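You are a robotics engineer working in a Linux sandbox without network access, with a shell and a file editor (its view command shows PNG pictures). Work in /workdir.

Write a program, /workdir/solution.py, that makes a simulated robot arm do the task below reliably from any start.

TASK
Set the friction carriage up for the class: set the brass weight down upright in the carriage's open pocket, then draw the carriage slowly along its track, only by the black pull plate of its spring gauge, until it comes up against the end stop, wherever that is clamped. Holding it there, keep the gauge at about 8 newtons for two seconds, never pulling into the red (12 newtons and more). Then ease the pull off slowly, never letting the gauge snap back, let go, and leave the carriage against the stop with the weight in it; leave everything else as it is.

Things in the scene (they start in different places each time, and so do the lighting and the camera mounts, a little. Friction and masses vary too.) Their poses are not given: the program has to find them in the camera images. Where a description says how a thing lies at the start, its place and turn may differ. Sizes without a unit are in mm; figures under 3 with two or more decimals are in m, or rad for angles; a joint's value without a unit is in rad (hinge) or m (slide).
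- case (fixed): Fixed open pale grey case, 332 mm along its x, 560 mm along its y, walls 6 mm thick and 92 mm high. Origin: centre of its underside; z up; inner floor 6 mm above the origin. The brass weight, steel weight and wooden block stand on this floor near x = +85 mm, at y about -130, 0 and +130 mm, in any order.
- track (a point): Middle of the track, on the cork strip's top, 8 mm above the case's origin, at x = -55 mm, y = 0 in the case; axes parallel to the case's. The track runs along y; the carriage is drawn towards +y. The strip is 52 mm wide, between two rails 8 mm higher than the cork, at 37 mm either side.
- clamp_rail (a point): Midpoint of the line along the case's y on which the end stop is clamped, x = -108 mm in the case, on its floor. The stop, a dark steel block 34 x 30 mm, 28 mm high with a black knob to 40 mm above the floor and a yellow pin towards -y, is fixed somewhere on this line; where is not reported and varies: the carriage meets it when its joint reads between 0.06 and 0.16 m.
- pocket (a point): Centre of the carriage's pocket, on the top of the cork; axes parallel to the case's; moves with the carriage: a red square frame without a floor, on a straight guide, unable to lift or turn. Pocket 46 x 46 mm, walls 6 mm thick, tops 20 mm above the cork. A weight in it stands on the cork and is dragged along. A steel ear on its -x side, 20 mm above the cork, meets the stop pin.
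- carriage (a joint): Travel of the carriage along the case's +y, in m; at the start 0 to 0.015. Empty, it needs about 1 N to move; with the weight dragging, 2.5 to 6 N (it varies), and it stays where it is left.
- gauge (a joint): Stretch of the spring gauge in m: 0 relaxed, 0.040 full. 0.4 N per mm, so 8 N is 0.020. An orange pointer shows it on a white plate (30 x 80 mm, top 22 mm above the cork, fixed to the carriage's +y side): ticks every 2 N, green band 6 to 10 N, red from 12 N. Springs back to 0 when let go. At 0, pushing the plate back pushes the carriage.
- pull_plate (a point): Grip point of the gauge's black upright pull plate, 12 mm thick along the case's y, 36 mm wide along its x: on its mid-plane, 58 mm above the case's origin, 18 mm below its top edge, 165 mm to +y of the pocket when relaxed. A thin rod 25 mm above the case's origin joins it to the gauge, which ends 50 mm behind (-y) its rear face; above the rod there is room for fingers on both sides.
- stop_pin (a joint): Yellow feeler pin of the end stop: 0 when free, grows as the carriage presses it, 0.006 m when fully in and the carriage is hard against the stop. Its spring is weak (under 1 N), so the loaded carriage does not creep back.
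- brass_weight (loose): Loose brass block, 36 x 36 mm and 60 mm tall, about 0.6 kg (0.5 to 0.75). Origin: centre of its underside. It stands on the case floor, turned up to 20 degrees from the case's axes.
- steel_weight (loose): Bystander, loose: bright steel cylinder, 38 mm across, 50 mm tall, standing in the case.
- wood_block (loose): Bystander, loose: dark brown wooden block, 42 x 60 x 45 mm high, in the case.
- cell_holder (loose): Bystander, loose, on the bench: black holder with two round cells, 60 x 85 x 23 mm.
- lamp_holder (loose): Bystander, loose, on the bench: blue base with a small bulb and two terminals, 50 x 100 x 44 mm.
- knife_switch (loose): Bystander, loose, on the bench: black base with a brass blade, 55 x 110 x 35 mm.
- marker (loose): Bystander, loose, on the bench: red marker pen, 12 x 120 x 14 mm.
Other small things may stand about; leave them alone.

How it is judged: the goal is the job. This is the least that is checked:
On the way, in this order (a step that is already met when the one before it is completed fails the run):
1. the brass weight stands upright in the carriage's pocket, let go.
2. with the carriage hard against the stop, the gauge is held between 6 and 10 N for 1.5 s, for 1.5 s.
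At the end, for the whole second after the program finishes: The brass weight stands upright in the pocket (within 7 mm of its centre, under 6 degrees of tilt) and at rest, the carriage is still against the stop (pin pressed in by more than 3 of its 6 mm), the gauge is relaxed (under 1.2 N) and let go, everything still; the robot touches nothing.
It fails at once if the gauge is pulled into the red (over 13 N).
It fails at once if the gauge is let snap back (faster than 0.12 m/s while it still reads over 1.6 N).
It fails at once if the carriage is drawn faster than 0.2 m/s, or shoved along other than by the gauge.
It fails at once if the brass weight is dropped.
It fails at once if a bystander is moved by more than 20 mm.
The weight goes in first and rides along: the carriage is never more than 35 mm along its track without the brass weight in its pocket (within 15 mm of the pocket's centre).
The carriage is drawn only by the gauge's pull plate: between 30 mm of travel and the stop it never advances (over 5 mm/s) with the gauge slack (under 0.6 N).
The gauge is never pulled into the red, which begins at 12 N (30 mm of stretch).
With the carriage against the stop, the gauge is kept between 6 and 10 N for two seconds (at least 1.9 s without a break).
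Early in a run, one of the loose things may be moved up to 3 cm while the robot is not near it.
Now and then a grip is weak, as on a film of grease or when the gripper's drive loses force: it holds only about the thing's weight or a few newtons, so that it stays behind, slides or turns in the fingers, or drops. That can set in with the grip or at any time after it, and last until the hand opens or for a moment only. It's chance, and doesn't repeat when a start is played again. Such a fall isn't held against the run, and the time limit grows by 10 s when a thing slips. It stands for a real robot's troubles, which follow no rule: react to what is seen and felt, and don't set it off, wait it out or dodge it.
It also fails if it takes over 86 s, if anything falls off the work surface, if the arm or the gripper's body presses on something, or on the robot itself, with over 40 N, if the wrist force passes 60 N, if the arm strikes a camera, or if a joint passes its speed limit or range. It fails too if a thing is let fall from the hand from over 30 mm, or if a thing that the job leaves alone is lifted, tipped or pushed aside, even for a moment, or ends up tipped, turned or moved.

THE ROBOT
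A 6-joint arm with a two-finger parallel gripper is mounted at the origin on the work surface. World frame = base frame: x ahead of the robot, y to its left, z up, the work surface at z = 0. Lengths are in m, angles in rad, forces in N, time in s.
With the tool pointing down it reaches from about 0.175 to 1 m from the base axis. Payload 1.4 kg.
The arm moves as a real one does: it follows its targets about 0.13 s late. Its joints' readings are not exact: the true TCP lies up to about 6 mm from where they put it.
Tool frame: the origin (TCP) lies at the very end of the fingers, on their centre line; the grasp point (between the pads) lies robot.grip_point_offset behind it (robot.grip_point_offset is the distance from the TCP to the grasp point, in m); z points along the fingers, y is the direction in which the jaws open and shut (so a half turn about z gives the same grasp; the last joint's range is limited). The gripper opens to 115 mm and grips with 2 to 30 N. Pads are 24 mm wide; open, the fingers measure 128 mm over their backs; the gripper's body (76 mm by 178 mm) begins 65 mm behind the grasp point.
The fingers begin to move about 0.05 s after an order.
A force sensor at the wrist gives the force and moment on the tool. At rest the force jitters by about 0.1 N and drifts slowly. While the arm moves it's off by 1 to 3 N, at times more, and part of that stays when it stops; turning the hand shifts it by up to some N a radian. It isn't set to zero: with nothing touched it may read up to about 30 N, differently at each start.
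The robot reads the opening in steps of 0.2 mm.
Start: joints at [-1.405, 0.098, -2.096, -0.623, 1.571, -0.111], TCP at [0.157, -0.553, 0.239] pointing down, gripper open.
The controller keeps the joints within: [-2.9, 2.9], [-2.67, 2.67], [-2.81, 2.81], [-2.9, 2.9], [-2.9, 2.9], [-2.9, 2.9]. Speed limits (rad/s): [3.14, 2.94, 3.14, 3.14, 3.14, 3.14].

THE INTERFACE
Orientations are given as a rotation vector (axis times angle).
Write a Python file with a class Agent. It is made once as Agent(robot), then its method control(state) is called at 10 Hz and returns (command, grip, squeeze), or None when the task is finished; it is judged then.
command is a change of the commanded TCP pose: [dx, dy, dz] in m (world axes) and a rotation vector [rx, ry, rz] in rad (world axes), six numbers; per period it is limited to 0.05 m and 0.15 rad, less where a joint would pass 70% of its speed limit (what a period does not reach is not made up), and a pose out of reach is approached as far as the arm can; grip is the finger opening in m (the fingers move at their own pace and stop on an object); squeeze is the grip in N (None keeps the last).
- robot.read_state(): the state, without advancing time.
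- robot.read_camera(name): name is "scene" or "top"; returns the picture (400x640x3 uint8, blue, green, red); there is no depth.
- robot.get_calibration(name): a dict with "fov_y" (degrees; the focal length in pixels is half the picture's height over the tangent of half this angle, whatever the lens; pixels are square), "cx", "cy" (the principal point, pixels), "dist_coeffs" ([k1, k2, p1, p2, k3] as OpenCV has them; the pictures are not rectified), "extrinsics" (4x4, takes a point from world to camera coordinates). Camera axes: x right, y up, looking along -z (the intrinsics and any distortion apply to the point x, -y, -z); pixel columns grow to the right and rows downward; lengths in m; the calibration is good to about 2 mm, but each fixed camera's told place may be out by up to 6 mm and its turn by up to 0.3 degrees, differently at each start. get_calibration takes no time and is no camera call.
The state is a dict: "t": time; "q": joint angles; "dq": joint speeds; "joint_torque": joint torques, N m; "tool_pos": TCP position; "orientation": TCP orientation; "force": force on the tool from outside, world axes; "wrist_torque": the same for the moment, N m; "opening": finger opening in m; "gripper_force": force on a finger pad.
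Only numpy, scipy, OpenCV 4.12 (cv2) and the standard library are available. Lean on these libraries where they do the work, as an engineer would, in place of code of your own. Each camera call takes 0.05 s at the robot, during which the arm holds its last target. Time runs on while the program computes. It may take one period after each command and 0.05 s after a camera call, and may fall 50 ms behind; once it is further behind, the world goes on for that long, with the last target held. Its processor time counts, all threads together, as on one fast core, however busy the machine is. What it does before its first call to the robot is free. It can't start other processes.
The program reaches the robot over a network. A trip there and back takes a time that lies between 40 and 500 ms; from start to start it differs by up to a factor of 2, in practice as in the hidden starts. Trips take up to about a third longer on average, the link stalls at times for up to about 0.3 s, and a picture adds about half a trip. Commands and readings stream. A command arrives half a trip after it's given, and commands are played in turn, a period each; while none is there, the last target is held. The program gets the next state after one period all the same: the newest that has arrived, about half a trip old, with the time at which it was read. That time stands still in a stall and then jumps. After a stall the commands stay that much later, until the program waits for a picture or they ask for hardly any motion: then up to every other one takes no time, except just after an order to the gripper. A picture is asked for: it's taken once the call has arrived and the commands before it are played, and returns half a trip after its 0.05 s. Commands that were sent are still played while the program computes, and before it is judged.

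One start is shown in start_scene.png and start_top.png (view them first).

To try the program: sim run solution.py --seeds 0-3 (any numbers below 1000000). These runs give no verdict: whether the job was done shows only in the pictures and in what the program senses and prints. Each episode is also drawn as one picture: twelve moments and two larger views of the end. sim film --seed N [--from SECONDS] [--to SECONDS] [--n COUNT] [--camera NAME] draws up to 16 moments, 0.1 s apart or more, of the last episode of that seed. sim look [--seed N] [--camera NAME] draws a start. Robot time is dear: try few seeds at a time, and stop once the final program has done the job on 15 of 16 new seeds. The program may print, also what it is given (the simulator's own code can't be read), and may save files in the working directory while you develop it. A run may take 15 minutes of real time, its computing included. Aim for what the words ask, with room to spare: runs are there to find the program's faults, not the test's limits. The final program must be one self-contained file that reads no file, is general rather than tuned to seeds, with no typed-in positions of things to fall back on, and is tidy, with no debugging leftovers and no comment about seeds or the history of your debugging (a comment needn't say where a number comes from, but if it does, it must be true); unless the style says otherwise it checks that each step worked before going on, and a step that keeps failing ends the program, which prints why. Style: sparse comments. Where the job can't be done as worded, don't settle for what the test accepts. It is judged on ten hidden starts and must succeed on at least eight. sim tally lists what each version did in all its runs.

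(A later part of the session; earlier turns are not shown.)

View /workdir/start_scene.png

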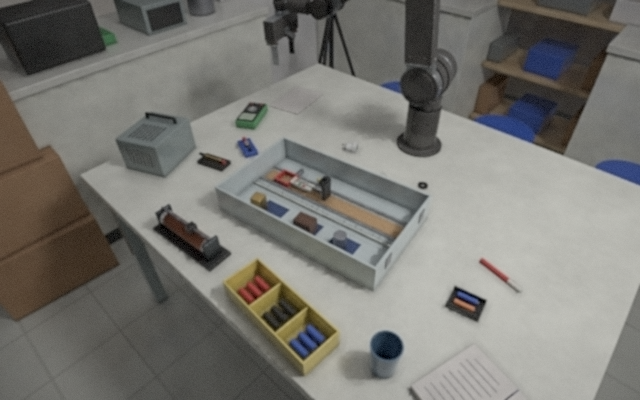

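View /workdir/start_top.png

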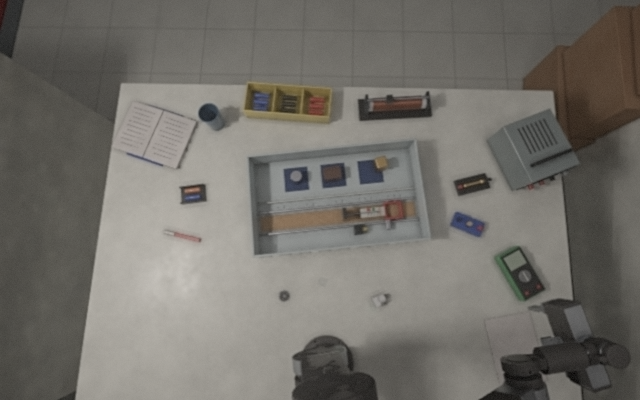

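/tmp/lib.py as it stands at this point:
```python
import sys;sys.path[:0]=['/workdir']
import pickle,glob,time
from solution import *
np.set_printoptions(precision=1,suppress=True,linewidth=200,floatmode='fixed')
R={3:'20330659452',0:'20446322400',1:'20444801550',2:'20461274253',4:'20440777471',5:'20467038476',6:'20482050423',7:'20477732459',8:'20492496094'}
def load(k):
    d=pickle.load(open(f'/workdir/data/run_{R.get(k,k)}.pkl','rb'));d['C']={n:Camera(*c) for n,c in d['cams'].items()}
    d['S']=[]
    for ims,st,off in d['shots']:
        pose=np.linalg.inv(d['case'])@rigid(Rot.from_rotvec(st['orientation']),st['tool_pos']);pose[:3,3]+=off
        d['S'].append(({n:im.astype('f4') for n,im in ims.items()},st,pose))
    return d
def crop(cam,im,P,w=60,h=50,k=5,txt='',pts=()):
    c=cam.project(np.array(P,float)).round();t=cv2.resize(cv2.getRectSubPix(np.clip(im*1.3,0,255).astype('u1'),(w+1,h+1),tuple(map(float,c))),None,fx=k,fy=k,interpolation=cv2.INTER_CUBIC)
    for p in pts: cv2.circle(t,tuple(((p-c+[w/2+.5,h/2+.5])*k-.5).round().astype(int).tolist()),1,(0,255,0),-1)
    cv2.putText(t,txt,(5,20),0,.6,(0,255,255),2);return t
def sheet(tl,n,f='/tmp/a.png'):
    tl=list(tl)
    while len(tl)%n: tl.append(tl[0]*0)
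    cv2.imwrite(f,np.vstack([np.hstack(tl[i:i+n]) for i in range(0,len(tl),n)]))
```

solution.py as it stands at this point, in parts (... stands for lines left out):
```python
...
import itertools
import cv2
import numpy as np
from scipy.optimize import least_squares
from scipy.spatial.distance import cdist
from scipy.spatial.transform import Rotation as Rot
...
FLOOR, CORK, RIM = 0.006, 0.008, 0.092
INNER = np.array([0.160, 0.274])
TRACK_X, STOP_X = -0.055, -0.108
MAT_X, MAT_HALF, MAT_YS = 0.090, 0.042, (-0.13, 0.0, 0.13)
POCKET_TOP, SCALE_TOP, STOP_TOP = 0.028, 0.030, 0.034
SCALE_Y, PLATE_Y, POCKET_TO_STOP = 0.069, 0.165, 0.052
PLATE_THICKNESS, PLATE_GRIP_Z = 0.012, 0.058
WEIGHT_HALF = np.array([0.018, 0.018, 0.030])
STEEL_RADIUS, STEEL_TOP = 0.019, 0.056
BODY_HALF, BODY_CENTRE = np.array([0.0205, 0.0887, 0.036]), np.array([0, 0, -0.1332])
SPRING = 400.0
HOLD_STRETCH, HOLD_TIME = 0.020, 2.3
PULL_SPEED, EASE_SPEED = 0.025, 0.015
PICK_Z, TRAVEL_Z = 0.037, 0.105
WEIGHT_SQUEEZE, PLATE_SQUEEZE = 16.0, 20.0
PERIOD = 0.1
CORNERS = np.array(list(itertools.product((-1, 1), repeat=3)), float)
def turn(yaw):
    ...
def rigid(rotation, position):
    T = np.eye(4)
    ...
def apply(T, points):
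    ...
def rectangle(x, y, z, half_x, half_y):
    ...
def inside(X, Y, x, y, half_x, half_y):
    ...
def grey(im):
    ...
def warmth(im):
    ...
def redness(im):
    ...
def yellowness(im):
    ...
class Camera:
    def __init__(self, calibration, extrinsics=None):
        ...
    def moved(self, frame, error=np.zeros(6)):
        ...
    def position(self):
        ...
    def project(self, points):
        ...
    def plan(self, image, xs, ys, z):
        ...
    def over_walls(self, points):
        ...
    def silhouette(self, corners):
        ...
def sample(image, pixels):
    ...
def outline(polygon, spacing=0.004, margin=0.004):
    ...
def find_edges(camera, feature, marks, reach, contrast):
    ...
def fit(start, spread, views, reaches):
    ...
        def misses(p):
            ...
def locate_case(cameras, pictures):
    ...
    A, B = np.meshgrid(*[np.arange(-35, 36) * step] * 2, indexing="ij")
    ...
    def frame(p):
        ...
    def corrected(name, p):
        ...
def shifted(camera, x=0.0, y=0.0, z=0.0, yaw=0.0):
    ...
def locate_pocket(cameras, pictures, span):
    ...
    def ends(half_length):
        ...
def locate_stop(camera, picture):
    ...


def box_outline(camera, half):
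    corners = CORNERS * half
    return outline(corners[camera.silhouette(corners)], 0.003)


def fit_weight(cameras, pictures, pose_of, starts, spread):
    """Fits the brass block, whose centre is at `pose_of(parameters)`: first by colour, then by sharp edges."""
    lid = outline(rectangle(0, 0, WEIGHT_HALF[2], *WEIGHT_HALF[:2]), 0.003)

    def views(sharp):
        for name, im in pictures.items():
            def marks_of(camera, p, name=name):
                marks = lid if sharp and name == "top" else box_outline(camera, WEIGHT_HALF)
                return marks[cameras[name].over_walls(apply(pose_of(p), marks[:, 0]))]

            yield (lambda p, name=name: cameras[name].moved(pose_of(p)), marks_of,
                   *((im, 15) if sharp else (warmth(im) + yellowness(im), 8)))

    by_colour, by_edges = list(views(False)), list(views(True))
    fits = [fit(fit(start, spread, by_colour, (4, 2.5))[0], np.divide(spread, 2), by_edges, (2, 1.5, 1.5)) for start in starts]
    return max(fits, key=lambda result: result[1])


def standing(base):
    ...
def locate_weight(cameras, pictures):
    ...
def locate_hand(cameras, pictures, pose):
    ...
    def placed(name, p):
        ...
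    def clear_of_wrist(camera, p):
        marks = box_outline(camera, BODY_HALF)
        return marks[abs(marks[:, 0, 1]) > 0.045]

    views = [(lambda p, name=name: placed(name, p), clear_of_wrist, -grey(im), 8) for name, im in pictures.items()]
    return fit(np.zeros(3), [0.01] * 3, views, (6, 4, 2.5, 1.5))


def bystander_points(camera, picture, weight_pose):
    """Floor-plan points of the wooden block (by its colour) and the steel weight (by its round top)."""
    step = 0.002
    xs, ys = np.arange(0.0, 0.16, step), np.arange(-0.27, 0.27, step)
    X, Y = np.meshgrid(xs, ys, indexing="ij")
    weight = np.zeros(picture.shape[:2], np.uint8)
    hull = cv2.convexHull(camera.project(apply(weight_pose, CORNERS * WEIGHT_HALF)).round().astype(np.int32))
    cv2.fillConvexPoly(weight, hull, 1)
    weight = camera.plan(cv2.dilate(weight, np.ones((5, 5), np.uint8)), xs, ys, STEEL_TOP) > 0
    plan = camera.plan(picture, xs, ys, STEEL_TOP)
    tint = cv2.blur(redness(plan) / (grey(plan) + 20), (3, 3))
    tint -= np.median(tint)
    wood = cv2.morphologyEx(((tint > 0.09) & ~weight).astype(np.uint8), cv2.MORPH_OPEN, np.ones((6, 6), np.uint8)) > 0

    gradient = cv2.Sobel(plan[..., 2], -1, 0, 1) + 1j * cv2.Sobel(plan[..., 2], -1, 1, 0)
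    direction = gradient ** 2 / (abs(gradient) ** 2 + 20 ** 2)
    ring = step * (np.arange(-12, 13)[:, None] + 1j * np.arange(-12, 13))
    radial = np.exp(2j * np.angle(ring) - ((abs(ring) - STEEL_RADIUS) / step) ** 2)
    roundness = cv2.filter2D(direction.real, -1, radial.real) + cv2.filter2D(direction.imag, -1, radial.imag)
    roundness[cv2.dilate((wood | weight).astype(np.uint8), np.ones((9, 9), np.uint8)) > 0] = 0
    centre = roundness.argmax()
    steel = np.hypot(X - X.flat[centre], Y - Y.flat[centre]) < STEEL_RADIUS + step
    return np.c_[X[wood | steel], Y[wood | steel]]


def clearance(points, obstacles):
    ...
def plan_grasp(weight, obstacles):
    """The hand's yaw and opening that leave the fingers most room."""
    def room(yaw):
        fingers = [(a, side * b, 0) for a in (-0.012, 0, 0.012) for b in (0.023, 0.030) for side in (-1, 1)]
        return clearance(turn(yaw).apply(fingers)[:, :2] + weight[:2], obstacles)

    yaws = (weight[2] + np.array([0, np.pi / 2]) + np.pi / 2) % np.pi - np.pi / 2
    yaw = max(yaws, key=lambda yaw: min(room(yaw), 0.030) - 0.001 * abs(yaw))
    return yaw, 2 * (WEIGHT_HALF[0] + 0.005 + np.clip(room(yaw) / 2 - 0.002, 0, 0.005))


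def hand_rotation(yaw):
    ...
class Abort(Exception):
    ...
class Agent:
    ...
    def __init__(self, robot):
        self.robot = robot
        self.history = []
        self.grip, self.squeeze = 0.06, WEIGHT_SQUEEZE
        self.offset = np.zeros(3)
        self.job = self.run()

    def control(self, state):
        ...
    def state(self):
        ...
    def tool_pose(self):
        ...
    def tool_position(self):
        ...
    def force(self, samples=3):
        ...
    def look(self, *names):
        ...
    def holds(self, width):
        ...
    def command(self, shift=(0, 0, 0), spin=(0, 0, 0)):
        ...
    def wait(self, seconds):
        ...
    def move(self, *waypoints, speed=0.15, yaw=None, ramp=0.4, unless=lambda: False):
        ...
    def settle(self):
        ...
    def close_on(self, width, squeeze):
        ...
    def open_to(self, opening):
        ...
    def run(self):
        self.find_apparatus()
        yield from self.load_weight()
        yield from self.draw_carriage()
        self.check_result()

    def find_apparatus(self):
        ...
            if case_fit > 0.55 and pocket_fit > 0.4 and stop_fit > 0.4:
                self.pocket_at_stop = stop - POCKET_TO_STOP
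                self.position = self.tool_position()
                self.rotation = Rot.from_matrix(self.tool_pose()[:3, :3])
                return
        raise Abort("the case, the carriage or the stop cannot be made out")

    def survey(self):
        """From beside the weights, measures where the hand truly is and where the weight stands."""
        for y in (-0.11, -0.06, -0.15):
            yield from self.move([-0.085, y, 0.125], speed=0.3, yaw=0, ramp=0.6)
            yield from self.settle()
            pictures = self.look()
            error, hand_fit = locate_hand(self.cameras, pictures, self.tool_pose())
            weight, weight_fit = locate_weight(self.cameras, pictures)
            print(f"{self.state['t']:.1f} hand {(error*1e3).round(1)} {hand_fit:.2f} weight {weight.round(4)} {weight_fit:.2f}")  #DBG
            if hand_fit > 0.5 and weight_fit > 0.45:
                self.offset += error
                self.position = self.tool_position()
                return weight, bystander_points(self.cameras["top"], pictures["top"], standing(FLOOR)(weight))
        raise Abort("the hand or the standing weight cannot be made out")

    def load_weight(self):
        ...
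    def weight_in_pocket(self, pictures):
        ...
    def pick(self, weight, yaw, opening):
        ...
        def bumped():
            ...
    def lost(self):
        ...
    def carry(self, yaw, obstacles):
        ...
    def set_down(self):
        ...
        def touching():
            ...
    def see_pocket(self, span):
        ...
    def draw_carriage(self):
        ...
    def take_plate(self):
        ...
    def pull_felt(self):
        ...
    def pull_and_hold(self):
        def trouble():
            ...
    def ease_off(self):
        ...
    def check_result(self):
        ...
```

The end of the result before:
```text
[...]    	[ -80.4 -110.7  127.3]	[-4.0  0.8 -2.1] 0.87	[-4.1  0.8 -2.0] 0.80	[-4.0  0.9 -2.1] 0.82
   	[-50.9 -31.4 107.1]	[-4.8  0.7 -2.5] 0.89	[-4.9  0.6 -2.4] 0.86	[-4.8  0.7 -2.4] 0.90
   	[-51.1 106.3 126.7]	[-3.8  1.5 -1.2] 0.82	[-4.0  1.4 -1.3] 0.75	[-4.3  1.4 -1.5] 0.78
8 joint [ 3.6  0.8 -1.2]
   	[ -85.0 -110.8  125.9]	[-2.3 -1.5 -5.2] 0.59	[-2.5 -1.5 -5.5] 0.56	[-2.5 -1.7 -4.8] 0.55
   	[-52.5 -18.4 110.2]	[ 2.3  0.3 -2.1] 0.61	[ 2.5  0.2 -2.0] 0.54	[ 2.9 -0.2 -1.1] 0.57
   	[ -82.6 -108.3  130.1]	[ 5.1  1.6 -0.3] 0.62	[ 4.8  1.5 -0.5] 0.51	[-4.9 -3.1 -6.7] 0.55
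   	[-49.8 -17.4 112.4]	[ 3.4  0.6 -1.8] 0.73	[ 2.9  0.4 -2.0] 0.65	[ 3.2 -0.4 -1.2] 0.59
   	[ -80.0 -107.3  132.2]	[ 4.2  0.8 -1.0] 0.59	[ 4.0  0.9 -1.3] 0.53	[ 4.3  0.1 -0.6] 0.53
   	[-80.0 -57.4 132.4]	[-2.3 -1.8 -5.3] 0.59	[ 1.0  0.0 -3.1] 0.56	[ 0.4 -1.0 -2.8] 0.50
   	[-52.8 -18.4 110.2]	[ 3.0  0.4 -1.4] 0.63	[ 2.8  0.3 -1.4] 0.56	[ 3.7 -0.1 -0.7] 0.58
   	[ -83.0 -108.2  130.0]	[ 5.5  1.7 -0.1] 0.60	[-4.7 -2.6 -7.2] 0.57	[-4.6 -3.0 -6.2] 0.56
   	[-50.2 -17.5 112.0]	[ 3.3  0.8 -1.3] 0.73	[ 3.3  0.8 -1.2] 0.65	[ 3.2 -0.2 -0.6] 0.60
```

```bash
cd /workdir; cat > /tmp/t9.py <<'E'
from lib import *
xs, ys = np.arange(-0.15, 0.15, 0.002), np.arange(-0.264, 0.264, 0.002)
for k in R:
    d=load(k);C=d['C'];print(k)
    for p,st,pose in d['S']:
        if 'top' not in p: continue
        pl=cv2.blur(C['top'].plan(p['top'],xs,ys,.055),(13,13));g=np.median(pl.reshape(-1,3),0);pl=pl/g*100
        Y=yellowness(pl)/(grey(pl)+30)*100
        i,j=np.unravel_index(Y.argmax(),Y.shape);m=Y.max();Y2=Y.copy();Y2[max(0,i-20):i+20,max(0,j-20):j+20]=0
        s=''
        if abs(xs[i]-TRACK_X)<.02:
            st0=[TRACK_X,ys[j],0,0]
            for z in(0,.02):
                w,a=fit_weight(C,p,lambda q:rigid(turn(q[2]),[q[0],q[1],CORK+.03+q[3]]),[[TRACK_X,ys[j],0,z]],[.01,.01,.05,.01]);s+=f" {(w-[TRACK_X,d['pocket'] if ys[j]<-.16 else d['at_stop'],0,0])*[1e3,1e3,57,1e3]} {a:.2f}"
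        if pose[2,3]<.05 or pose[1,3]>.03: s+=f" pocket {[(round(1e3*(y-d['at_stop']),1),round(a,2)) for y,a in [np.array(locate_pocket(C,{n:p[n]},(-.2,0))).tolist() for n in p]]}"
        print(f"  {st['t']:.1f} {pose[:3,3]*1e3} max {m:.1f} at {xs[i]:.3f} {ys[j]:.3f} next {Y2.max():.1f}",s)
E
OMP_NUM_THREADS=1 python3 /tmp/t9.py
```

```text
3
  0.3 [-444.1 -485.4  237.7] max 15.2 at 0.086 -0.134 next 7.8 
  3.6 [ -85.0 -111.0  125.9] max 14.3 at 0.086 -0.134 next 7.5 
  11.1 [ -54.5 -183.5   73.2] max 5.8 at -0.112 -0.056 next 3.5 
  17.1 [-54.9 -18.5 104.9] max 13.7 at -0.054 -0.186 next 5.6  [ 1.2  1.1  4.7 -1.2] 0.62 [-1.3  2.0 26.0 14.7] 0.40
  25.0 [-54.9  90.1  46.6] max 15.4 at -0.054 -0.098 next 5.9  [ 0.5 -0.2 -0.7 -1.0] 0.63 [ 0.6 -0.1 -3.7 -0.5] 0.61 pocket [(np.float64(3.5), 0.75), (np.float64(4.4), 0.9)]
  26.6 [-55.0  94.1  46.7] max 15.4 at -0.054 -0.098 next 5.1  [ 0.1 -0.3 -3.1 -0.6] 0.63 [ 0.7  0.0 -0.2 -0.7] 0.59 pocket [(np.float64(3.4), 0.75), (np.float64(3.4), 1.0)]
  35.6 [-84.9 200.0 124.8] max 15.0 at -0.054 -0.098 next 6.1  [  3.2   4.2 -24.2   1.4] 0.44 [  2.3   2.7 -18.7   3.9] 0.52 pocket [(np.float64(4.0), 1.0), (np.float64(4.6), 1.0)]
0
  0.4 [-286.8 -558.9  237.7] max 14.4 at 0.084 0.056 next 9.1 
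  3.9 [ -84.7 -110.8  125.9] max 14.8 at 0.086 0.056 next 9.2 
  13.7 [ -54.7 -181.7   73.2] max 10.8 at -0.114 -0.024 next 5.6 
  21.1 [-55.0 -16.6 105.0] max 13.5 at -0.054 -0.182 next 3.9  [  -1.3 -124.4   -2.1    1.8] 0.53 [  -6.8 -122.0  -24.6   14.8] 0.50
  38.6 [-55.1 112.5 124.7] max 14.0 at -0.052 -0.062 next 5.0  [ 0.1 -4.5 -2.6 -2.4] 0.59 [-0.2 -3.9 -7.5 10.4] 0.52 pocket [(np.float64(-0.3), 1.0), (np.float64(-0.0), 1.0)]
1
  0.4 [-494.8 -590.7  237.7] max 10.3 at 0.070 -0.120 next 10.1 
  4.5 [ -85.0 -110.8  125.9] max 6.0 at 0.070 -0.120 next 0.9 
  12.5 [ -54.7 -189.0   73.2] max 6.1 at -0.110 -0.062 next 2.2 
  19.0 [-55.1 -24.0 104.9] max 7.1 at -0.112 -0.060 next 6.6 
  34.5 [-55.1  75.5 124.8] max 9.4 at -0.052 -0.096 next 5.1  [ 0.2 -3.9  1.1 -1.3] 0.66 [ 0.5 -3.9 -0.4 -1.7] 0.66 pocket [(np.float64(-0.3), 1.0), (np.float64(-0.9), 1.0)]
2
  0.4 [-306.5 -555.9  237.7] max 14.4 at 0.074 0.036 next 8.8 
  3.8 [ -84.8 -111.0  125.9] max 13.2 at 0.074 0.034 next 7.9 
  8.3 [-54.6 -21.1 105.1] max 11.0 at 0.074 0.034 next 2.7 
  10.2 [ -85.0 -109.6  124.9] max 13.2 at 0.074 0.034 next 8.4 
  14.8 [-54.9 -21.5 105.2] max 11.0 at 0.074 0.034 next 3.0 
  16.6 [ -85.0 -110.0  125.0] max 13.2 at 0.074 0.034 next 8.0 
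  26.2 [ -54.6 -186.7   73.4] max 7.3 at -0.112 -0.036 next 4.7 
  33.4 [-55.0 -21.7 105.2] max 11.9 at -0.050 -0.190 next 3.4  [   2.0 -119.0   -3.1   -1.7] 0.58 [   3.7 -116.8  -15.6   16.2] 0.41
  51.9 [-55.1 101.3 124.9] max 14.6 at -0.050 -0.076 next 6.3  [ 2.4 -2.8  1.7 -0.5] 0.55 [ 2.4 -2.8  1.7 -0.4] 0.55 pocket [(np.float64(0.3), 1.0), (np.float64(2.9), 0.9)]
4
  0.3 [-277.9 -579.9  237.7] max 14.6 at 0.066 0.028 next 6.5 
  3.7 [ -84.7 -110.9  125.9] max 12.8 at 0.066 0.028 next 5.5 
  12.6 [-54.6 -23.4 105.2] max 14.3 at 0.066 0.028 next 6.6 
  27.6 [-55.0  71.7 124.8] max 13.5 at 0.066 0.028 next 4.5  pocket [(np.float64(-0.5), 1.0), (np.float64(-2.7), 1.0)]
5
  0.3 [-328.1 -623.9  237.7] max 14.3 at 0.114 -0.142 next 7.5 
  4.2 [ -84.8 -110.8  125.9] max 13.4 at 0.114 -0.142 next 7.1 
  12.4 [ -54.6 -190.0   73.2] max 6.4 at -0.110 -0.060 next 4.9 
  18.9 [-55.0 -25.1 105.0] max 11.2 at -0.054 -0.190 next 5.3  [-0.3  0.9  0.5 -0.3] 0.58 [-0.1  0.9  0.7  0.4] 0.62
6
  0.4 [-380.1 -557.5  237.7] max 10.9 at 0.074 0.028 next 5.2 
  4.3 [ -84.8 -110.8  125.9] max 10.5 at 0.074 0.026 next 5.0 
  13.6 [ -54.7 -190.7   73.2] max 4.1 at -0.114 -0.048 next 3.8 
  20.1 [-55.1 -25.7 104.9] max 11.4 at -0.050 -0.190 next 4.5  [   1.4 -110.4    3.8    4.2] 0.55 [   2.5 -110.2   20.5    8.7] 0.50
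  36.3 [-55.1  89.2 124.7] max 10.8 at -0.050 -0.080 next 3.5  [ 2.5 -3.8  0.4 -1.1] 0.55 [ 1.1 -4.0 -3.4  7.8] 0.58 pocket [(np.float64(1.3), 0.9), (np.float64(-2.0), 1.0)]
7
  0.4 [-323.7 -701.2  237.7] max 17.7 at 0.114 -0.158 next 9.1 
  4.4 [ -84.8 -110.8  125.9] max 17.7 at 0.114 -0.160 next 9.7 
  9.4 [-54.7 -30.4 105.2] max 17.1 at 0.114 -0.158 next 6.2 
  11.1 [ -85.0 -109.9  125.0] max 17.6 at 0.114 -0.158 next 9.4 
  16.1 [-54.9 -30.5 105.1] max 17.2 at 0.114 -0.158 next 6.2 
  33.9 [-55.1 107.2 124.7] max 17.5 at 0.114 -0.158 next 6.2  pocket [(np.float64(-0.0), 1.0), (np.float64(-0.5), 1.0)]
8
  0.4 [-446.6 -616.9  237.7] max 14.5 at 0.106 -0.132 next 10.9 
  4.5 [ -85.0 -110.8  125.9] max 13.3 at 0.104 -0.132 next 11.1 
  9.2 [-54.8 -20.0 105.0] max 13.2 at 0.106 -0.132 next 10.8 
  11.0 [ -85.0 -109.8  124.9] max 13.4 at 0.104 -0.132 next 9.2 
  15.7 [-54.8 -20.1 105.1] max 13.2 at 0.106 -0.132 next 10.8 
  17.5 [ -85.0 -110.0  125.0] max 13.5 at 0.104 -0.132 next 7.7 
  19.3 [-85.0 -60.1 125.1] max 13.7 at 0.106 -0.132 next 6.6 
  24.1 [-54.9 -20.1 105.0] max 13.4 at 0.104 -0.132 next 10.7 
  25.9 [ -85.0 -109.9  124.9] max 13.4 at 0.106 -0.132 next 9.4 
  30.5 [-54.9 -20.1 105.1] max 13.1 at 0.106 -0.132 next 10.6
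```

```bash
cd /workdir; cat > /tmp/t10.py <<'E'
from lib import *
np.set_printoptions(precision=2)
xs, ys = np.arange(-0.15, 0.15, 0.002), np.arange(-0.264, 0.264, 0.002)
tl=[]
for k in R:
    d=load(k);C=d['C'];p=d['S'][0][0];w,_=locate_weight(C,p);print(k)
    row=[]
    for idx in(1,-1):
      p=d['S'][idx][0]
      if len(p)<2: p=d['S'][-4][0]
      for n in C:
        pl=C[n].plan(p[n],xs,ys,.05);g=np.median(pl.reshape(-1,3),0);pl=cv2.blur(pl/g*100,(5,5))
        def at(x,y):
            c=pl[np.abs(xs-x).argmin(),np.abs(ys-y).argmin()];return f"g{c.mean():.0f} s{warmth(c)/c.mean():.2f} h{(c[1]-c[0])/warmth(c):.2f}"
        print('  ',n,'brass',at(*w[:2]) if idx==1 else at(TRACK_X,d['at_stop']-.004),'| cork',at(TRACK_X+(0 if n=='top' else .03),.19) if idx==1 else at(TRACK_X+(0 if n=='top' else .03),-.18))
        s=warmth(pl)/(grey(pl)+5);h=(pl[...,1]-pl[...,0])/np.maximum(warmth(pl),1)
        b=np.clip(s/.35,0,1)*np.clip((h-.42)/.12,0,1)
        row+=[pl*1.5,np.dstack([b*255]*3)]
    tl.append(np.hstack(row))
cv2.imwrite('/tmp/a.png',np.clip(np.vstack(tl),0,255).astype('u1'))
E
OMP_NUM_THREADS=1 python3 /tmp/t10.py
```

View /tmp/a.png

```text
3
   top brass g94 s0.44 h0.70 | cork g101 s0.31 h0.48
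   scene brass g65 s0.54 h0.63 | cork g85 s0.45 h0.42
   top brass g95 s0.47 h0.67 | cork g92 s0.37 h0.49
   scene brass g63 s0.66 h0.53 | cork g81 s0.45 h0.40
0
   top brass g102 s0.44 h0.69 | cork g96 s0.34 h0.50
   scene brass g118 s0.39 h0.65 | cork g106 s0.32 h0.43
   top brass g120 s0.47 h0.62 | cork g83 s0.39 h0.45
   scene brass g120 s0.45 h0.55 | cork g81 s0.36 h0.45
1
   top brass g87 s0.47 h0.54 | cork g105 s0.38 h0.41
   scene brass g92 s0.52 h0.56 | cork g127 s0.41 h0.43
   top brass g90 s0.51 h0.55 | cork g90 s0.42 h0.46
   scene brass g86 s0.58 h0.51 | cork g103 s0.40 h0.42
2
   top brass g98 s0.48 h0.64 | cork g94 s0.37 h0.49
   scene brass g113 s0.45 h0.66 | cork g94 s0.42 h0.50
   top brass g85 s0.55 h0.61 | cork g86 s0.43 h0.47
   scene brass g77 s0.61 h0.55 | cork g76 s0.47 h0.47
4
   top brass g86 s0.53 h0.60 | cork g83 s0.43 h0.45
   scene brass g89 s0.44 h0.64 | cork g100 s0.34 h0.44
   top brass g99 s0.36 h0.40 | cork g108 s0.35 h0.45
   scene brass g102 s0.26 h-0.07 | cork g113 s0.34 h0.41
5
   top brass g93 s0.44 h0.68 | cork g102 s0.36 h0.52
   scene brass g128 s0.37 h0.60 | cork g110 s0.36 h0.40
   top brass g108 s-0.05 h1.25 | cork g90 s0.46 h0.53
   scene brass g124 s-0.08 h0.93 | cork g53 s0.70 h0.35
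6
   top brass g86 s0.41 h0.63 | cork g103 s0.32 h0.50
   scene brass g84 s0.44 h0.64 | cork g111 s0.32 h0.47
   top brass g120 s0.42 h0.59 | cork g106 s0.31 h0.44
   scene brass g118 s0.41 h0.57 | cork g113 s0.33 h0.48
7
   top brass g137 s0.36 h0.78 | cork g97 s0.29 h0.56
   scene brass g127 s0.37 h0.67 | cork g88 s0.39 h0.48
   top brass g70 s0.41 h0.40 | cork g102 s0.30 h0.53
   scene brass g64 s0.68 h0.01 | cork g84 s0.39 h0.47
8
   top brass g118 s0.50 h0.61 | cork g87 s0.42 h0.49
   scene brass g196 s0.26 h0.90 | cork g93 s0.32 h0.49
   top brass g126 s0.07 h0.14 | cork g110 s0.37 h0.43
   scene brass g206 s-0.05 h0.76 | cork g55 s0.50 h0.10
```

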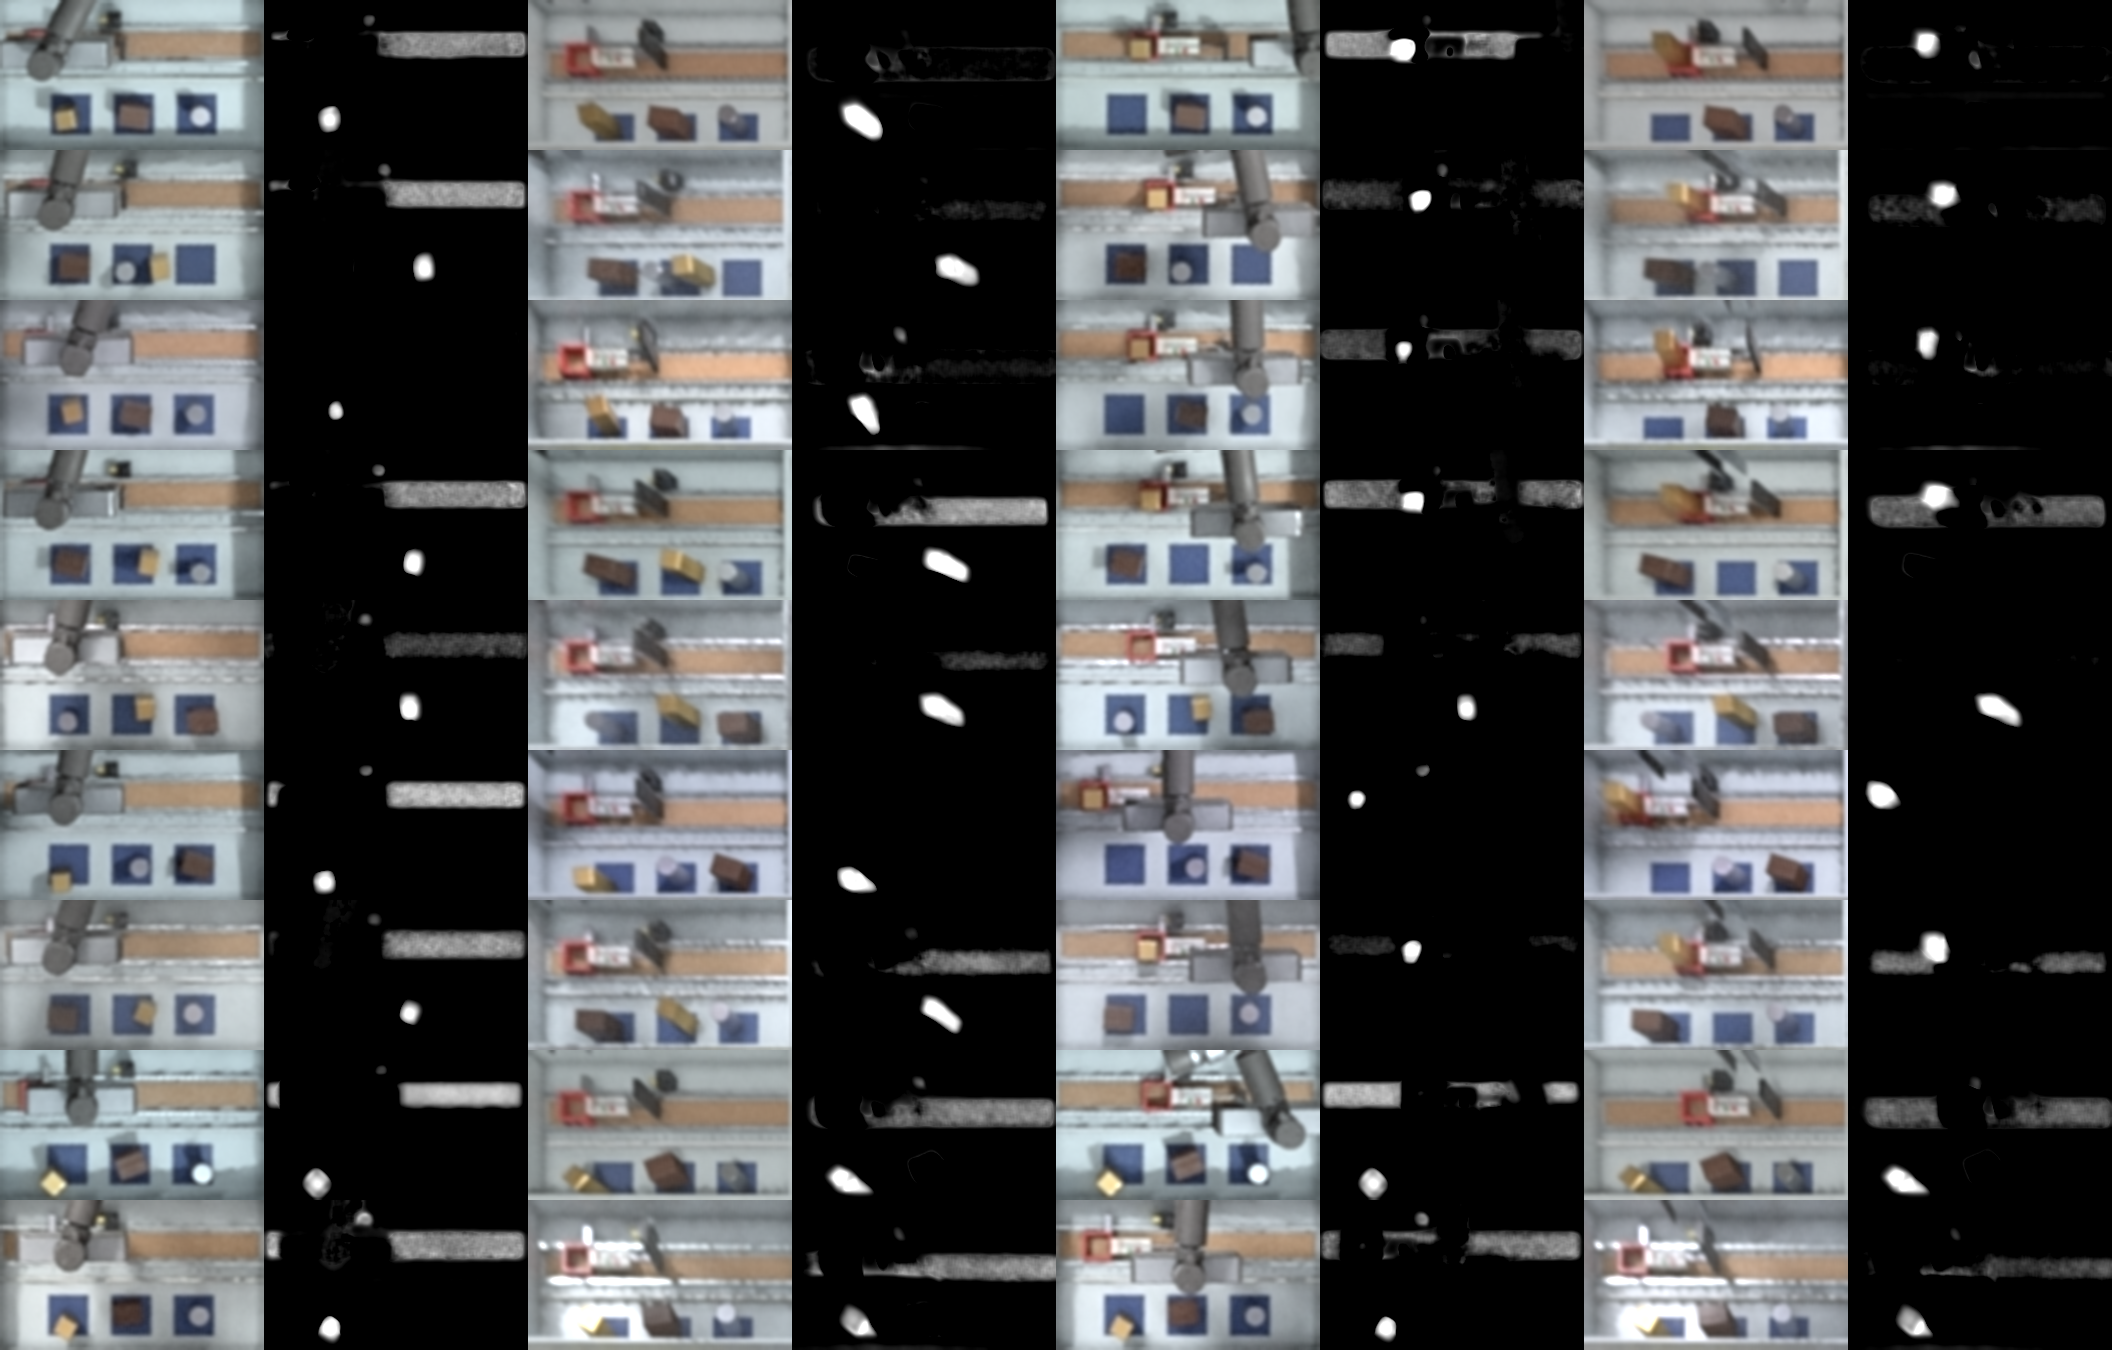

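```bash
cd /workdir; python3 - <<'E'
s=open('solution.py').read()
a=s.index('def fit_weight');b=s.index('def bystander_points')
s=s[:a]+'''def brassness(camera, picture):
    """Per pixel, 0 to 1: how strongly coloured it is, and how much yellower than the cork."""
    im = cv2.GaussianBlur(picture, (0, 0), 0.8)
    ys = np.arange(-0.22, 0.22, 0.004)
    floor = camera.plan(im, np.array([0.03, 0.035]), ys, FLOOR).reshape(-1, 3)
    im = im * (100 * np.median(floor.mean(1, keepdims=True) / (floor + 1), 0) / np.median(floor))
    saturation = warmth(im) / (grey(im) + 5)
    hue = (im[..., 1] - im[..., 0]) / np.maximum(warmth(im), 1)
    track = camera.plan(np.dstack([saturation, hue]), TRACK_X + np.array([-0.01, 0, 0.01]), np.arange(-0.26, 0.26, 0.004), CORK)
    coloured = track[(track[..., 0] > 0.2) & (track[..., 1] > 0.3)]
    cork_hue = np.median(coloured[:, 1]) if len(coloured) > 20 else 0.48
    return (np.clip(saturation / 0.25 - 0.3, 0, 1) * np.clip((hue - cork_hue - 0.02) / 0.08, 0, 1)).astype(np.float32)


def find_brass(cameras, pictures):
    """Roughly where the brass weight is, as x and y; None if it is out of sight."""
    xs, ys = np.arange(-0.15, 0.15, 0.002), np.arange(-0.264, 0.264, 0.002)
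    plans = [cameras[name].plan(brassness(cameras[name], im), xs, ys, 0.045) for name, im in pictures.items()]
    score = cv2.blur(np.mean(plans, 0), (15, 15))
    i, j = np.unravel_index(score.argmax(), score.shape)
    print(f"brass {score.max():.2f} {xs[i]:.3f} {ys[j]:.3f}")  #DBG
    return np.array([xs[i], ys[j]]) if score.max() > 0.35 else None


def fit_weight(cameras, pictures, pose_of, starts, spread, above=0.0):
    """Fits the brass block, whose centre is at `pose_of(parameters)`: first by colour, then by sharp edges."""
    lid = outline(rectangle(0, 0, WEIGHT_HALF[2], *WEIGHT_HALF[:2]), 0.003)

    def views(sharp):
        for name, im in pictures.items():
            def marks_of(camera, p, name=name):
                marks = lid if sharp and name == "top" else box_outline(camera, WEIGHT_HALF)
                points = apply(pose_of(p), marks[:, 0])
                return marks[cameras[name].over_walls(points) & (points[:, 2] > above)]

            yield (lambda p, name=name: cameras[name].moved(pose_of(p)), marks_of,
                   *((im, 15) if sharp else (brassness(cameras[name], im), 0.15)))

    by_colour, by_edges = list(views(False)), list(views(True))
    fits = [fit(fit(start, spread, by_colour, (4, 2.5))[0], np.divide(spread, 2), by_edges, (2, 1.5, 1.5)) for start in starts]
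    return max(fits, key=lambda result: result[1])


def standing(base):
    return lambda p: rigid(turn(p[2]), [p[0], p[1], base + WEIGHT_HALF[2]])


def locate_weight(cameras, pictures, near):
    """The x, y and yaw of the brass block standing on the floor, and how well that fits."""
    starts = [(*near, yaw) for yaw in np.radians([-30, 0, 30])]
    return fit_weight(cameras, pictures, standing(FLOOR), starts, [0.01, 0.01, 1])


def locate_hand(cameras, sightings):
    """By how much the gripper's body is seen to lie off the reported tool poses, and how well that fits."""
    def clear_of_wrist(camera, p):
        marks = box_outline(camera, BODY_HALF)
        return marks[abs(marks[:, 0, 1]) > 0.045]

    def view(name, pose, im):
        body = pose @ rigid(turn(0), BODY_CENTRE)
        return lambda p: cameras[name].moved(rigid(turn(0), p) @ body), clear_of_wrist, -grey(im), 8

    views = [view(name, pose, im) for pose, pictures in sightings for name, im in pictures.items()]
    rough, _ = fit(np.zeros(3), [0.01] * 3, views, (6, 4))
    # Depth along the scene camera's line of sight is the least certain, so it is tried both ways.
    sight = cameras["scene"].position / np.linalg.norm(cameras["scene"].position)
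    fits = [fit(rough + depth * sight, [0.01] * 3, views, (2, 1.5)) for depth in (-0.005, 0, 0.005)]
    return max(fits, key=lambda result: result[1])


'''+s[b:]
s=s.replace("min(room(yaw), 0.030)","min(room(yaw), 0.040)")
a=s.index('    def survey');
s=s[:a]+'''    def visit(self, place, yaw=0):
        """Goes to a place above the case and returns both pictures from there."""
        yield from self.move(place, speed=0.3, yaw=yaw, ramp=0.5)
        yield from self.settle()
        pictures = self.look()
        self.sightings = self.sightings[-2:] + [(rigid(turn(0), -self.offset) @ self.tool_pose(), pictures)]
        return pictures

    def calibrate_hand(self):
        self.offset, agreement = locate_hand(self.cameras, self.sightings)
        print(f"{self.state['t']:.1f} hand {(self.offset*1e3).round(1)} {agreement:.2f}")  #DBG
        if agreement < 0.4:
            raise Abort("the hand cannot be made out")
        self.position = self.tool_position()

    def survey(self):
        """From beside the weights, finds the brass one and what stands around it."""
        for y in (-0.13, 0.17, -0.05):
            pictures = yield from self.visit([-0.085, y, 0.12])
            near = find_brass(self.cameras, pictures)
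            if near is not None:
                weight, agreement = locate_weight(self.cameras, pictures, near)
                print(f"{self.state['t']:.1f} weight {weight.round(4)} {agreement:.2f}")  #DBG
                if agreement > 0.45:
                    return weight, bystander_points(self.cameras["top"], pictures["top"], standing(FLOOR)(weight))
        raise Abort("the standing weight cannot be made out")

    def load_weight(self):
        yield from self.visit([TRACK_X, 0.0, 0.12])
        previous = np.full(3, np.inf)
        for _ in range(5):
            weight, obstacles = yield from self.survey()
            confirmed, previous = np.linalg.norm(weight[:2] - previous[:2]) < 0.003, weight
            yaw, self.grip = _, opening = plan_grasp(weight, obstacles)
            pictures = yield from self.visit([*weight[:2], 0.135], yaw)
            self.calibrate_hand()
            if not (confirmed or self.still_there(weight, pictures["scene"])):
                print("The weight is no longer where it was seen.")
                continue
            picked = yield from self.pick(weight)
            if picked and (yield from self.carry(yaw, obstacles)):
                yield from self.set_down()
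            yield from self.open_to(opening)
            yield from self.move([*self.position[:2], 0.12], speed=0.12)
            if picked and self.weight_in_pocket((yield from self.visit([TRACK_X, self.pocket + PLATE_Y, 0.11]))):
                return
        raise Abort("the weight could not be set in the pocket")

    def still_there(self, weight, picture):
        seen, agreement = fit_weight(self.cameras, {"scene": picture}, standing(FLOOR), [weight], [0.01, 0.01, 0.02])
        print(f"{self.state['t']:.1f} hover {((seen-weight)*[1e3,1e3,57]).round(1)} {agreement:.2f}")  #DBG
        near = find_brass(self.cameras, {"scene": picture})
        return (near is not None and np.linalg.norm(near - weight[:2]) < 0.025
                and agreement > 0.4 and np.linalg.norm(seen[:2] - weight[:2]) < 0.004)

    def weight_in_pocket(self, pictures):
        centre = np.array([TRACK_X, self.pocket])
        near = find_brass(self.cameras, pictures)
        if near is None or np.linalg.norm(near - centre) > 0.03:
            return False
        seen, agreement = fit_weight(self.cameras, pictures, lambda p: standing(CORK + p[2])([*(centre + p[:2]), p[3]]),
                                     [np.zeros(4)], [0.01, 0.01, 0.01, 0.02], above=0.035)
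        print(f"{self.state['t']:.1f} in pocket {(seen*[1e3,1e3,1e3,57]).round(1)} {agreement:.2f}")  #DBG
        return agreement > 0.35 and abs(seen[:3]).max() < 0.008

    def pick(self, weight):
        free = self.force()

        def bumped():
            return self.force(1)[2] - free[2] > 7

        yield from self.move([*weight[:2], 0.072], speed=0.1, ramp=0.2)
        yield from self.move([*weight[:2], PICK_Z], speed=0.04, ramp=0.2, unless=bumped)
        yield from self.settle()
        if bumped():
            print("The fingers met something on the way down.")
            return False
        empty = self.force()
        if (yield from self.close_on(2 * WEIGHT_HALF[0], WEIGHT_SQUEEZE)):
            yield from self.move([*weight[:2], PICK_Z + 0.008], speed=0.04, ramp=0.2)
            yield from self.settle()
            print(f"{self.state['t']:.1f} load {(self.force()-empty).round(1)}")  #DBG
            if not self.lost() and empty[2] - self.force()[2] > 3.5:
                return True
            yield from self.move([*weight[:2], PICK_Z + 0.001], speed=0.03, ramp=0.2)
            yield from self.settle()
        print("The weight did not come up.")
        return False

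    def lost(self):
        return not self.holds(2 * WEIGHT_HALF[0])

    def carry(self, yaw, obstacles):
        start = self.position[:2]
        route = [start, (0.005, start[1]), (0.005, self.pocket), (TRACK_X, self.pocket)]
        swept = np.vstack([np.linspace(a, b, 30) for a, b in zip(route, route[1:])])
        lift = 0.036 if clearance(swept[10:], obstacles) > 0.034 else 0.066
        print("lift", lift, "yaw", round(yaw, 2))  #DBG
        yield from self.move([*start, PICK_Z + lift], speed=0.1, ramp=0.2)
        yield from self.move(*([*point, PICK_Z + lift] for point in route[1:]), speed=0.2,
                             yaw=np.round(yaw / (np.pi / 2)) * np.pi / 2, unless=self.lost)
        yield from self.settle()
        if self.lost():
            print("The weight slipped from the fingers.")
        return not self.lost()

    def set_down(self):
        """Lowers the weight until it is borne, and returns the height at which that happened."""
        above, loaded = self.position[:2], self.force()

        def touching():
            return self.force(2)[2] - loaded[2] > 3.5

        seat = PICK_Z + CORK - FLOOR
        for z, speed in ((seat + 0.023, 0.025), (seat + 0.016, 0.006), (seat, 0.01), (seat - 0.005, 0.003)):
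            if not (yield from self.move([*above, z], speed=speed, ramp=0.1, unless=touching)):
                break
            if z == seat:
                yield from self.settle()
        print(f"{self.state['t']:.1f} seat {(self.tool_position()[2]-seat)*1e3:.1f} {(self.position[2]-seat)*1e3:.1f} {(self.force()-loaded).round(1)}")  #DBG

    def draw_carriage(self):
        for _ in range(3):
            held = (yield from self.take_plate()) and (yield from self.pull_and_hold())
            yield from self.let_go()
            yield from self.move([*self.position[:2], 0.125], speed=0.1)
            yield from self.settle()
            pictures = self.look()
            self.find_pocket(pictures)
            if not self.weight_in_pocket(pictures):
                raise Abort("the weight no longer stands in the pocket")
            if held and abs(self.pocket - self.pocket_at_stop) < 0.0035:
                return
        raise Abort("the gauge could not be held with the carriage at the stop")

    def find_pocket(self, pictures):
        for name in ("top", "scene"):
            y, agreement = locate_pocket(self.cameras, {name: pictures[name]}, (self.pocket - 0.01, self.pocket_at_stop + 0.01))
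            print(f"{self.state['t']:.1f} {name} pocket-stop {(y-self.pocket_at_stop)*1e3:.1f} {agreement:.2f}")  #DBG
            if agreement > 0.6:
                self.pocket = y
                return
        raise Abort("the carriage cannot be made out")

    def take_plate(self):
        self.grip = 0.036
        # Slightly ahead of the plate, so that the closing fingers cannot push the carriage back.
        y = self.pocket + PLATE_Y + 0.002
        yield from self.move([TRACK_X, y, 0.09], [TRACK_X, y, PLATE_GRIP_Z - self.robot.grip_point_offset], speed=0.05)
        yield from self.settle()
        self.slack = self.force()
        return (yield from self.close_on(PLATE_THICKNESS, PLATE_SQUEEZE))

    def pull_felt(self):
        return self.slack[1] - self.force()[1]

    def pull_and_hold(self):
        def trouble():
            return not self.holds(PLATE_THICKNESS) or self.pull_felt() > 10.5

        print(f"{self.state['t']:.1f} gripped {(self.force(2)-self.slack).round(2)}")  #DBG
        expected = self.pocket_at_stop + PLATE_Y + HOLD_STRETCH + 0.001
        goal, speed = expected, PULL_SPEED
        for _ in range(3):
            yield from self.move([TRACK_X, goal, self.position[2]], speed=speed, unless=trouble)
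            yield from self.settle()
            since = self.state["t"]
            seen, _ = locate_pocket(self.cameras, self.look(), (self.pocket - 0.01, self.pocket_at_stop + 0.01))
            if not self.holds(PLATE_THICKNESS):
                break
            # Three readings of the gauge: from where the carriage is seen, from where the stop is, and as felt.
            relaxed = self.tool_position()[1] - PLATE_Y
            stretch = np.median([relaxed - seen, relaxed - self.pocket_at_stop, self.pull_felt() / SPRING])
            print(f"{self.state['t']:.1f} gauge {(relaxed - seen)*SPRING:.2f} {(relaxed - self.pocket_at_stop)*SPRING:.2f} force {(self.force()-self.slack).round(2)}")  #DBG
            if abs(stretch - HOLD_STRETCH) < 0.0015:
                while self.state["t"] < since + HOLD_TIME and self.holds(PLATE_THICKNESS):
                    yield self.command()
                if not self.holds(PLATE_THICKNESS):
                    break
                yield from self.move(self.position - (0, stretch - 0.004, 0), speed=EASE_SPEED)
                return True
            goal, speed = min(self.position[1] + HOLD_STRETCH - stretch, expected + 0.006), 0.01
        print("The pull had to be broken off.")
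        self.stretch_left = 0.03
        return False

    def let_go(self, stretch=0.006):
        """Opens the fingers slowly, so that the plate follows the rear one until the gauge is relaxed."""
        yield from self.settle()
        before = self.force()  #DBG
        for opening in np.arange(self.state["opening"], PLATE_THICKNESS + 2 * stretch, 0.002):
            self.grip = opening
            yield self.command()
        yield from self.open_to(max(self.grip, self.state["opening"], 0.026) + 0.01)
        print(f"{self.state['t']:.1f} let go {(before-self.force()).round(2)} drift {(self.force()-self.slack).round(2)}")  #DBG
'''
s=s.replace("        self.stretch_left = 0.03\n","").replace("yield from self.let_go()","yield from self.let_go(0.008 if held else 0.028)").replace("stretch=0.006","stretch")
s=s.replace("        self.check_result()\n","").replace("        self.history = []\n","        self.history, self.sightings = [], []\n")
open('solution.py','w').write(s)
E
cat > /tmp/t11.py <<'E'
from lib import *
for k in R:
    d=load(k);C=d['C'];print('==',k)
    A=Agent(None);A.cameras=C;sight=[]
    for (p,st,pose),(_,_,off) in list(zip(d['S'],d['shots']))[:9]:
        if len(p)<2: continue
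        A.history=[st]
        print(pose[:3,3]*1e3,end=' ')
        if pose[2,3]>.11 and pose[1,3]<-.1:
            n=find_brass(C,p);w,a=locate_weight(C,p,n);print('      ',w*[1e3,1e3,57],round(a,2))
        else:
            A.pocket=d['pocket'] if pose[1,3]<.03 else d['at_stop']+(.004 if k==3 else 0);print('      ',A.weight_in_pocket(p))
        if pose[2,3]<.2: sight.append((rigid(turn(0),-off)@pose,p))
    t=time.process_time();e,a=locate_hand(C,sight[:3]);print('hand',e*1e3,a,time.process_time()-t, locate_hand(C,sight[:2])[0]*1e3)
E
OMP_NUM_THREADS=1 python3 /tmp/t11.py
```

```text
== 3
[-444.1 -485.4  237.7] brass 1.00 0.086 -0.134
       [  85.5 -131.2    9.4] 0.86
[ -85.0 -111.0  125.9] brass 1.00 0.086 -0.134
       [  85.4 -131.4    9.6] 0.86
[ -54.5 -183.5   73.2] brass 0.49 -0.062 -0.208
11.1 in pocket [ -3.7  -4.3 -11.6  -0.2] 0.33
       False
[-54.9 -18.5 104.9] brass 0.97 -0.054 -0.188
17.1 in pocket [ 0.1  0.5 -2.3 -0.3] 0.92
       True
[-54.9  90.1  46.6] brass 0.95 -0.054 -0.104
25.0 in pocket [ 0.6 -4.0 -0.9 -2.0] 0.81
       True
[-55.0  94.1  46.7] brass 0.95 -0.054 -0.104
26.6 in pocket [ 0.4 -4.2 -1.3 -1.4] 0.84
       True
hand [ 1.1  0.4 -2.1] 0.8567708333333334 0.1363499370000001 [ 1.3  0.2 -2.2]
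== 0
[-286.8 -558.9  237.7] brass 1.00 0.086 0.054
       [85.5 55.4  8.9] 0.89
[ -84.7 -110.8  125.9] brass 1.00 0.086 0.054
       [85.5 55.2  7.4] 0.89
[ -54.7 -181.7   73.2] brass 0.50 -0.066 -0.192
       False
[-55.0 -16.6 105.0] brass 0.81 -0.056 -0.186
       False
[-55.1 112.5 124.7] brass 0.76 -0.054 -0.068
38.6 in pocket [ 0.4 -4.0 -2.6 -6.8] 0.70
       True
hand [ 0.6  1.1 -2.4] 0.7708333333333334 0.21686662099999987 [ 0.6  0.9 -2.3]
== 1
[-494.8 -590.7  237.7] brass 0.84 0.072 -0.120
       [  72.1 -117.1  -17.6] 0.45
[ -85.0 -110.8  125.9] brass 0.84 0.072 -0.120
       [  72.2 -116.7   27.5] 0.42
[ -54.7 -189.0   73.2] brass 0.49 -0.096 -0.224
       False
[-55.1 -24.0 104.9] brass 0.47 -0.070 -0.204
       False
[-55.1  75.5 124.8] brass 0.52 -0.064 -0.110
34.5 in pocket [ 0.3 -4.1 -1.8  0.6] 0.88
       True
hand [-1.5 10.2 -2.4] 0.79296875 0.24458055400000012 [-1.3 10.2 -2.5]
== 2
[-306.5 -555.9  237.7] brass 0.99 0.074 0.036
       [75.4 32.3 -9.7] 0.73
[ -84.8 -111.0  125.9] brass 0.99 0.074 0.036
       [75.7 32.2 -6.3] 0.68
[-54.6 -21.1 105.1] brass 0.99 0.074 0.036
       False
[ -85.0 -109.6  124.9] brass 0.99 0.074 0.036
       [75.9 31.9 -8.4] 0.77
[-54.9 -21.5 105.2] brass 0.99 0.074 0.036
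       False
[ -85.0 -110.0  125.0] brass 0.99 0.074 0.036
       [75.6 32.5 -9.0] 0.76
hand [-2.5  3.9 -1.0] 0.7044270833333334 0.14799237200000004 [-2.5  4.0 -0.9]
== 4
[-277.9 -579.9  237.7] brass 1.00 0.066 0.028
       [64.4 25.8  5.9] 0.72
[ -84.7 -110.9  125.9] brass 1.00 0.064 0.026
       [65.1 25.8  4.4] 0.76
[-54.6 -23.4 105.2] brass 1.00 0.064 0.028
       False
[-55.0  71.7 124.8] brass 0.99 0.064 0.028
       False
hand [-3.9  0.8 -1.8] 0.73046875 0.14547297799999992 [-3.6  1.0 -2.0]
== 5
[-328.1 -623.9  237.7] brass 0.99 0.114 -0.144
       [ 110.4 -140.2    4.4] 0.9
[ -84.8 -110.8  125.9] brass 0.99 0.114 -0.144
       [ 110.8 -140.8    4.1] 0.91
[ -54.6 -190.0   73.2] brass 0.50 -0.058 -0.198
12.4 in pocket [-1.8 -1.4  0.3 -0.6] 0.31
       False
[-55.0 -25.1 105.0] brass 0.85 -0.054 -0.192
18.9 in pocket [-0.0  1.0  0.3 -1.7] 0.80
       True
hand [-1.0  1.5 -2.4] 0.8528645833333334 0.205896772 [-1.0  1.4 -2.2]
== 6
[-380.1 -557.5  237.7] brass 0.93 0.074 0.028
       [ 71.9  26.3 -18.9] 0.6
[ -84.8 -110.8  125.9] brass 0.93 0.074 0.028
       [ 72.0  25.6 -30.9] 0.68
[ -54.7 -190.7   73.2] brass 0.49 -0.056 -0.208
       False
[-55.1 -25.7 104.9] brass 0.79 -0.052 -0.196
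       False
[-55.1  89.2 124.7] brass 0.72 -0.050 -0.086
36.3 in pocket [  1.0  -4.4   5.9 -11.3] 0.66
       True
hand [-0.0  2.1 -1.0] 0.76953125 0.13955878800000043 [ 0.5  2.0 -0.6]
== 7
[-323.7 -701.2  237.7] brass 1.00 0.114 -0.156
       [ 111.5 -157.4   45.7] 0.74
[ -84.8 -110.8  125.9] brass 1.00 0.114 -0.156
       [ 111.7 -157.3   45.5] 0.76
[-54.7 -30.4 105.2] brass 1.00 0.114 -0.156
       False
[ -85.0 -109.9  125.0] brass 1.00 0.114 -0.156
       [ 111.9 -157.7   42.3] 0.81
[-54.9 -30.5 105.1] brass 1.00 0.114 -0.156
       False
[-55.1 107.2 124.7] brass 1.00 0.114 -0.158
       False
hand [-4.4  0.8 -2.2] 0.8802083333333334 0.1383102739999993 [-4.6  0.7 -2.3]
== 8
[-446.6 -616.9  237.7] brass 0.90 0.104 -0.132
       [ 102.0 -133.3  -32.9] 0.79
[ -85.0 -110.8  125.9] brass 0.90 0.104 -0.132
       [ 101.6 -133.1  -30.2] 0.78
[-54.8 -20.0 105.0] brass 0.91 0.104 -0.132
       False
[ -85.0 -109.8  124.9] brass 0.90 0.104 -0.132
       [ 102.0 -133.1  -32.5] 0.76
[-54.8 -20.1 105.1] brass 0.91 0.102 -0.132
       False
[ -85.0 -110.0  125.0] brass 0.90 0.104 -0.132
       [ 101.6 -133.5  -32.2] 0.72
[-85.0 -60.1 125.1] brass 0.90 0.104 -0.132
       False
hand [ 3.4  0.8 -1.3] 0.6002604166666666 0.14052391100000072 [ 2.9  0.6 -1.7]
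```

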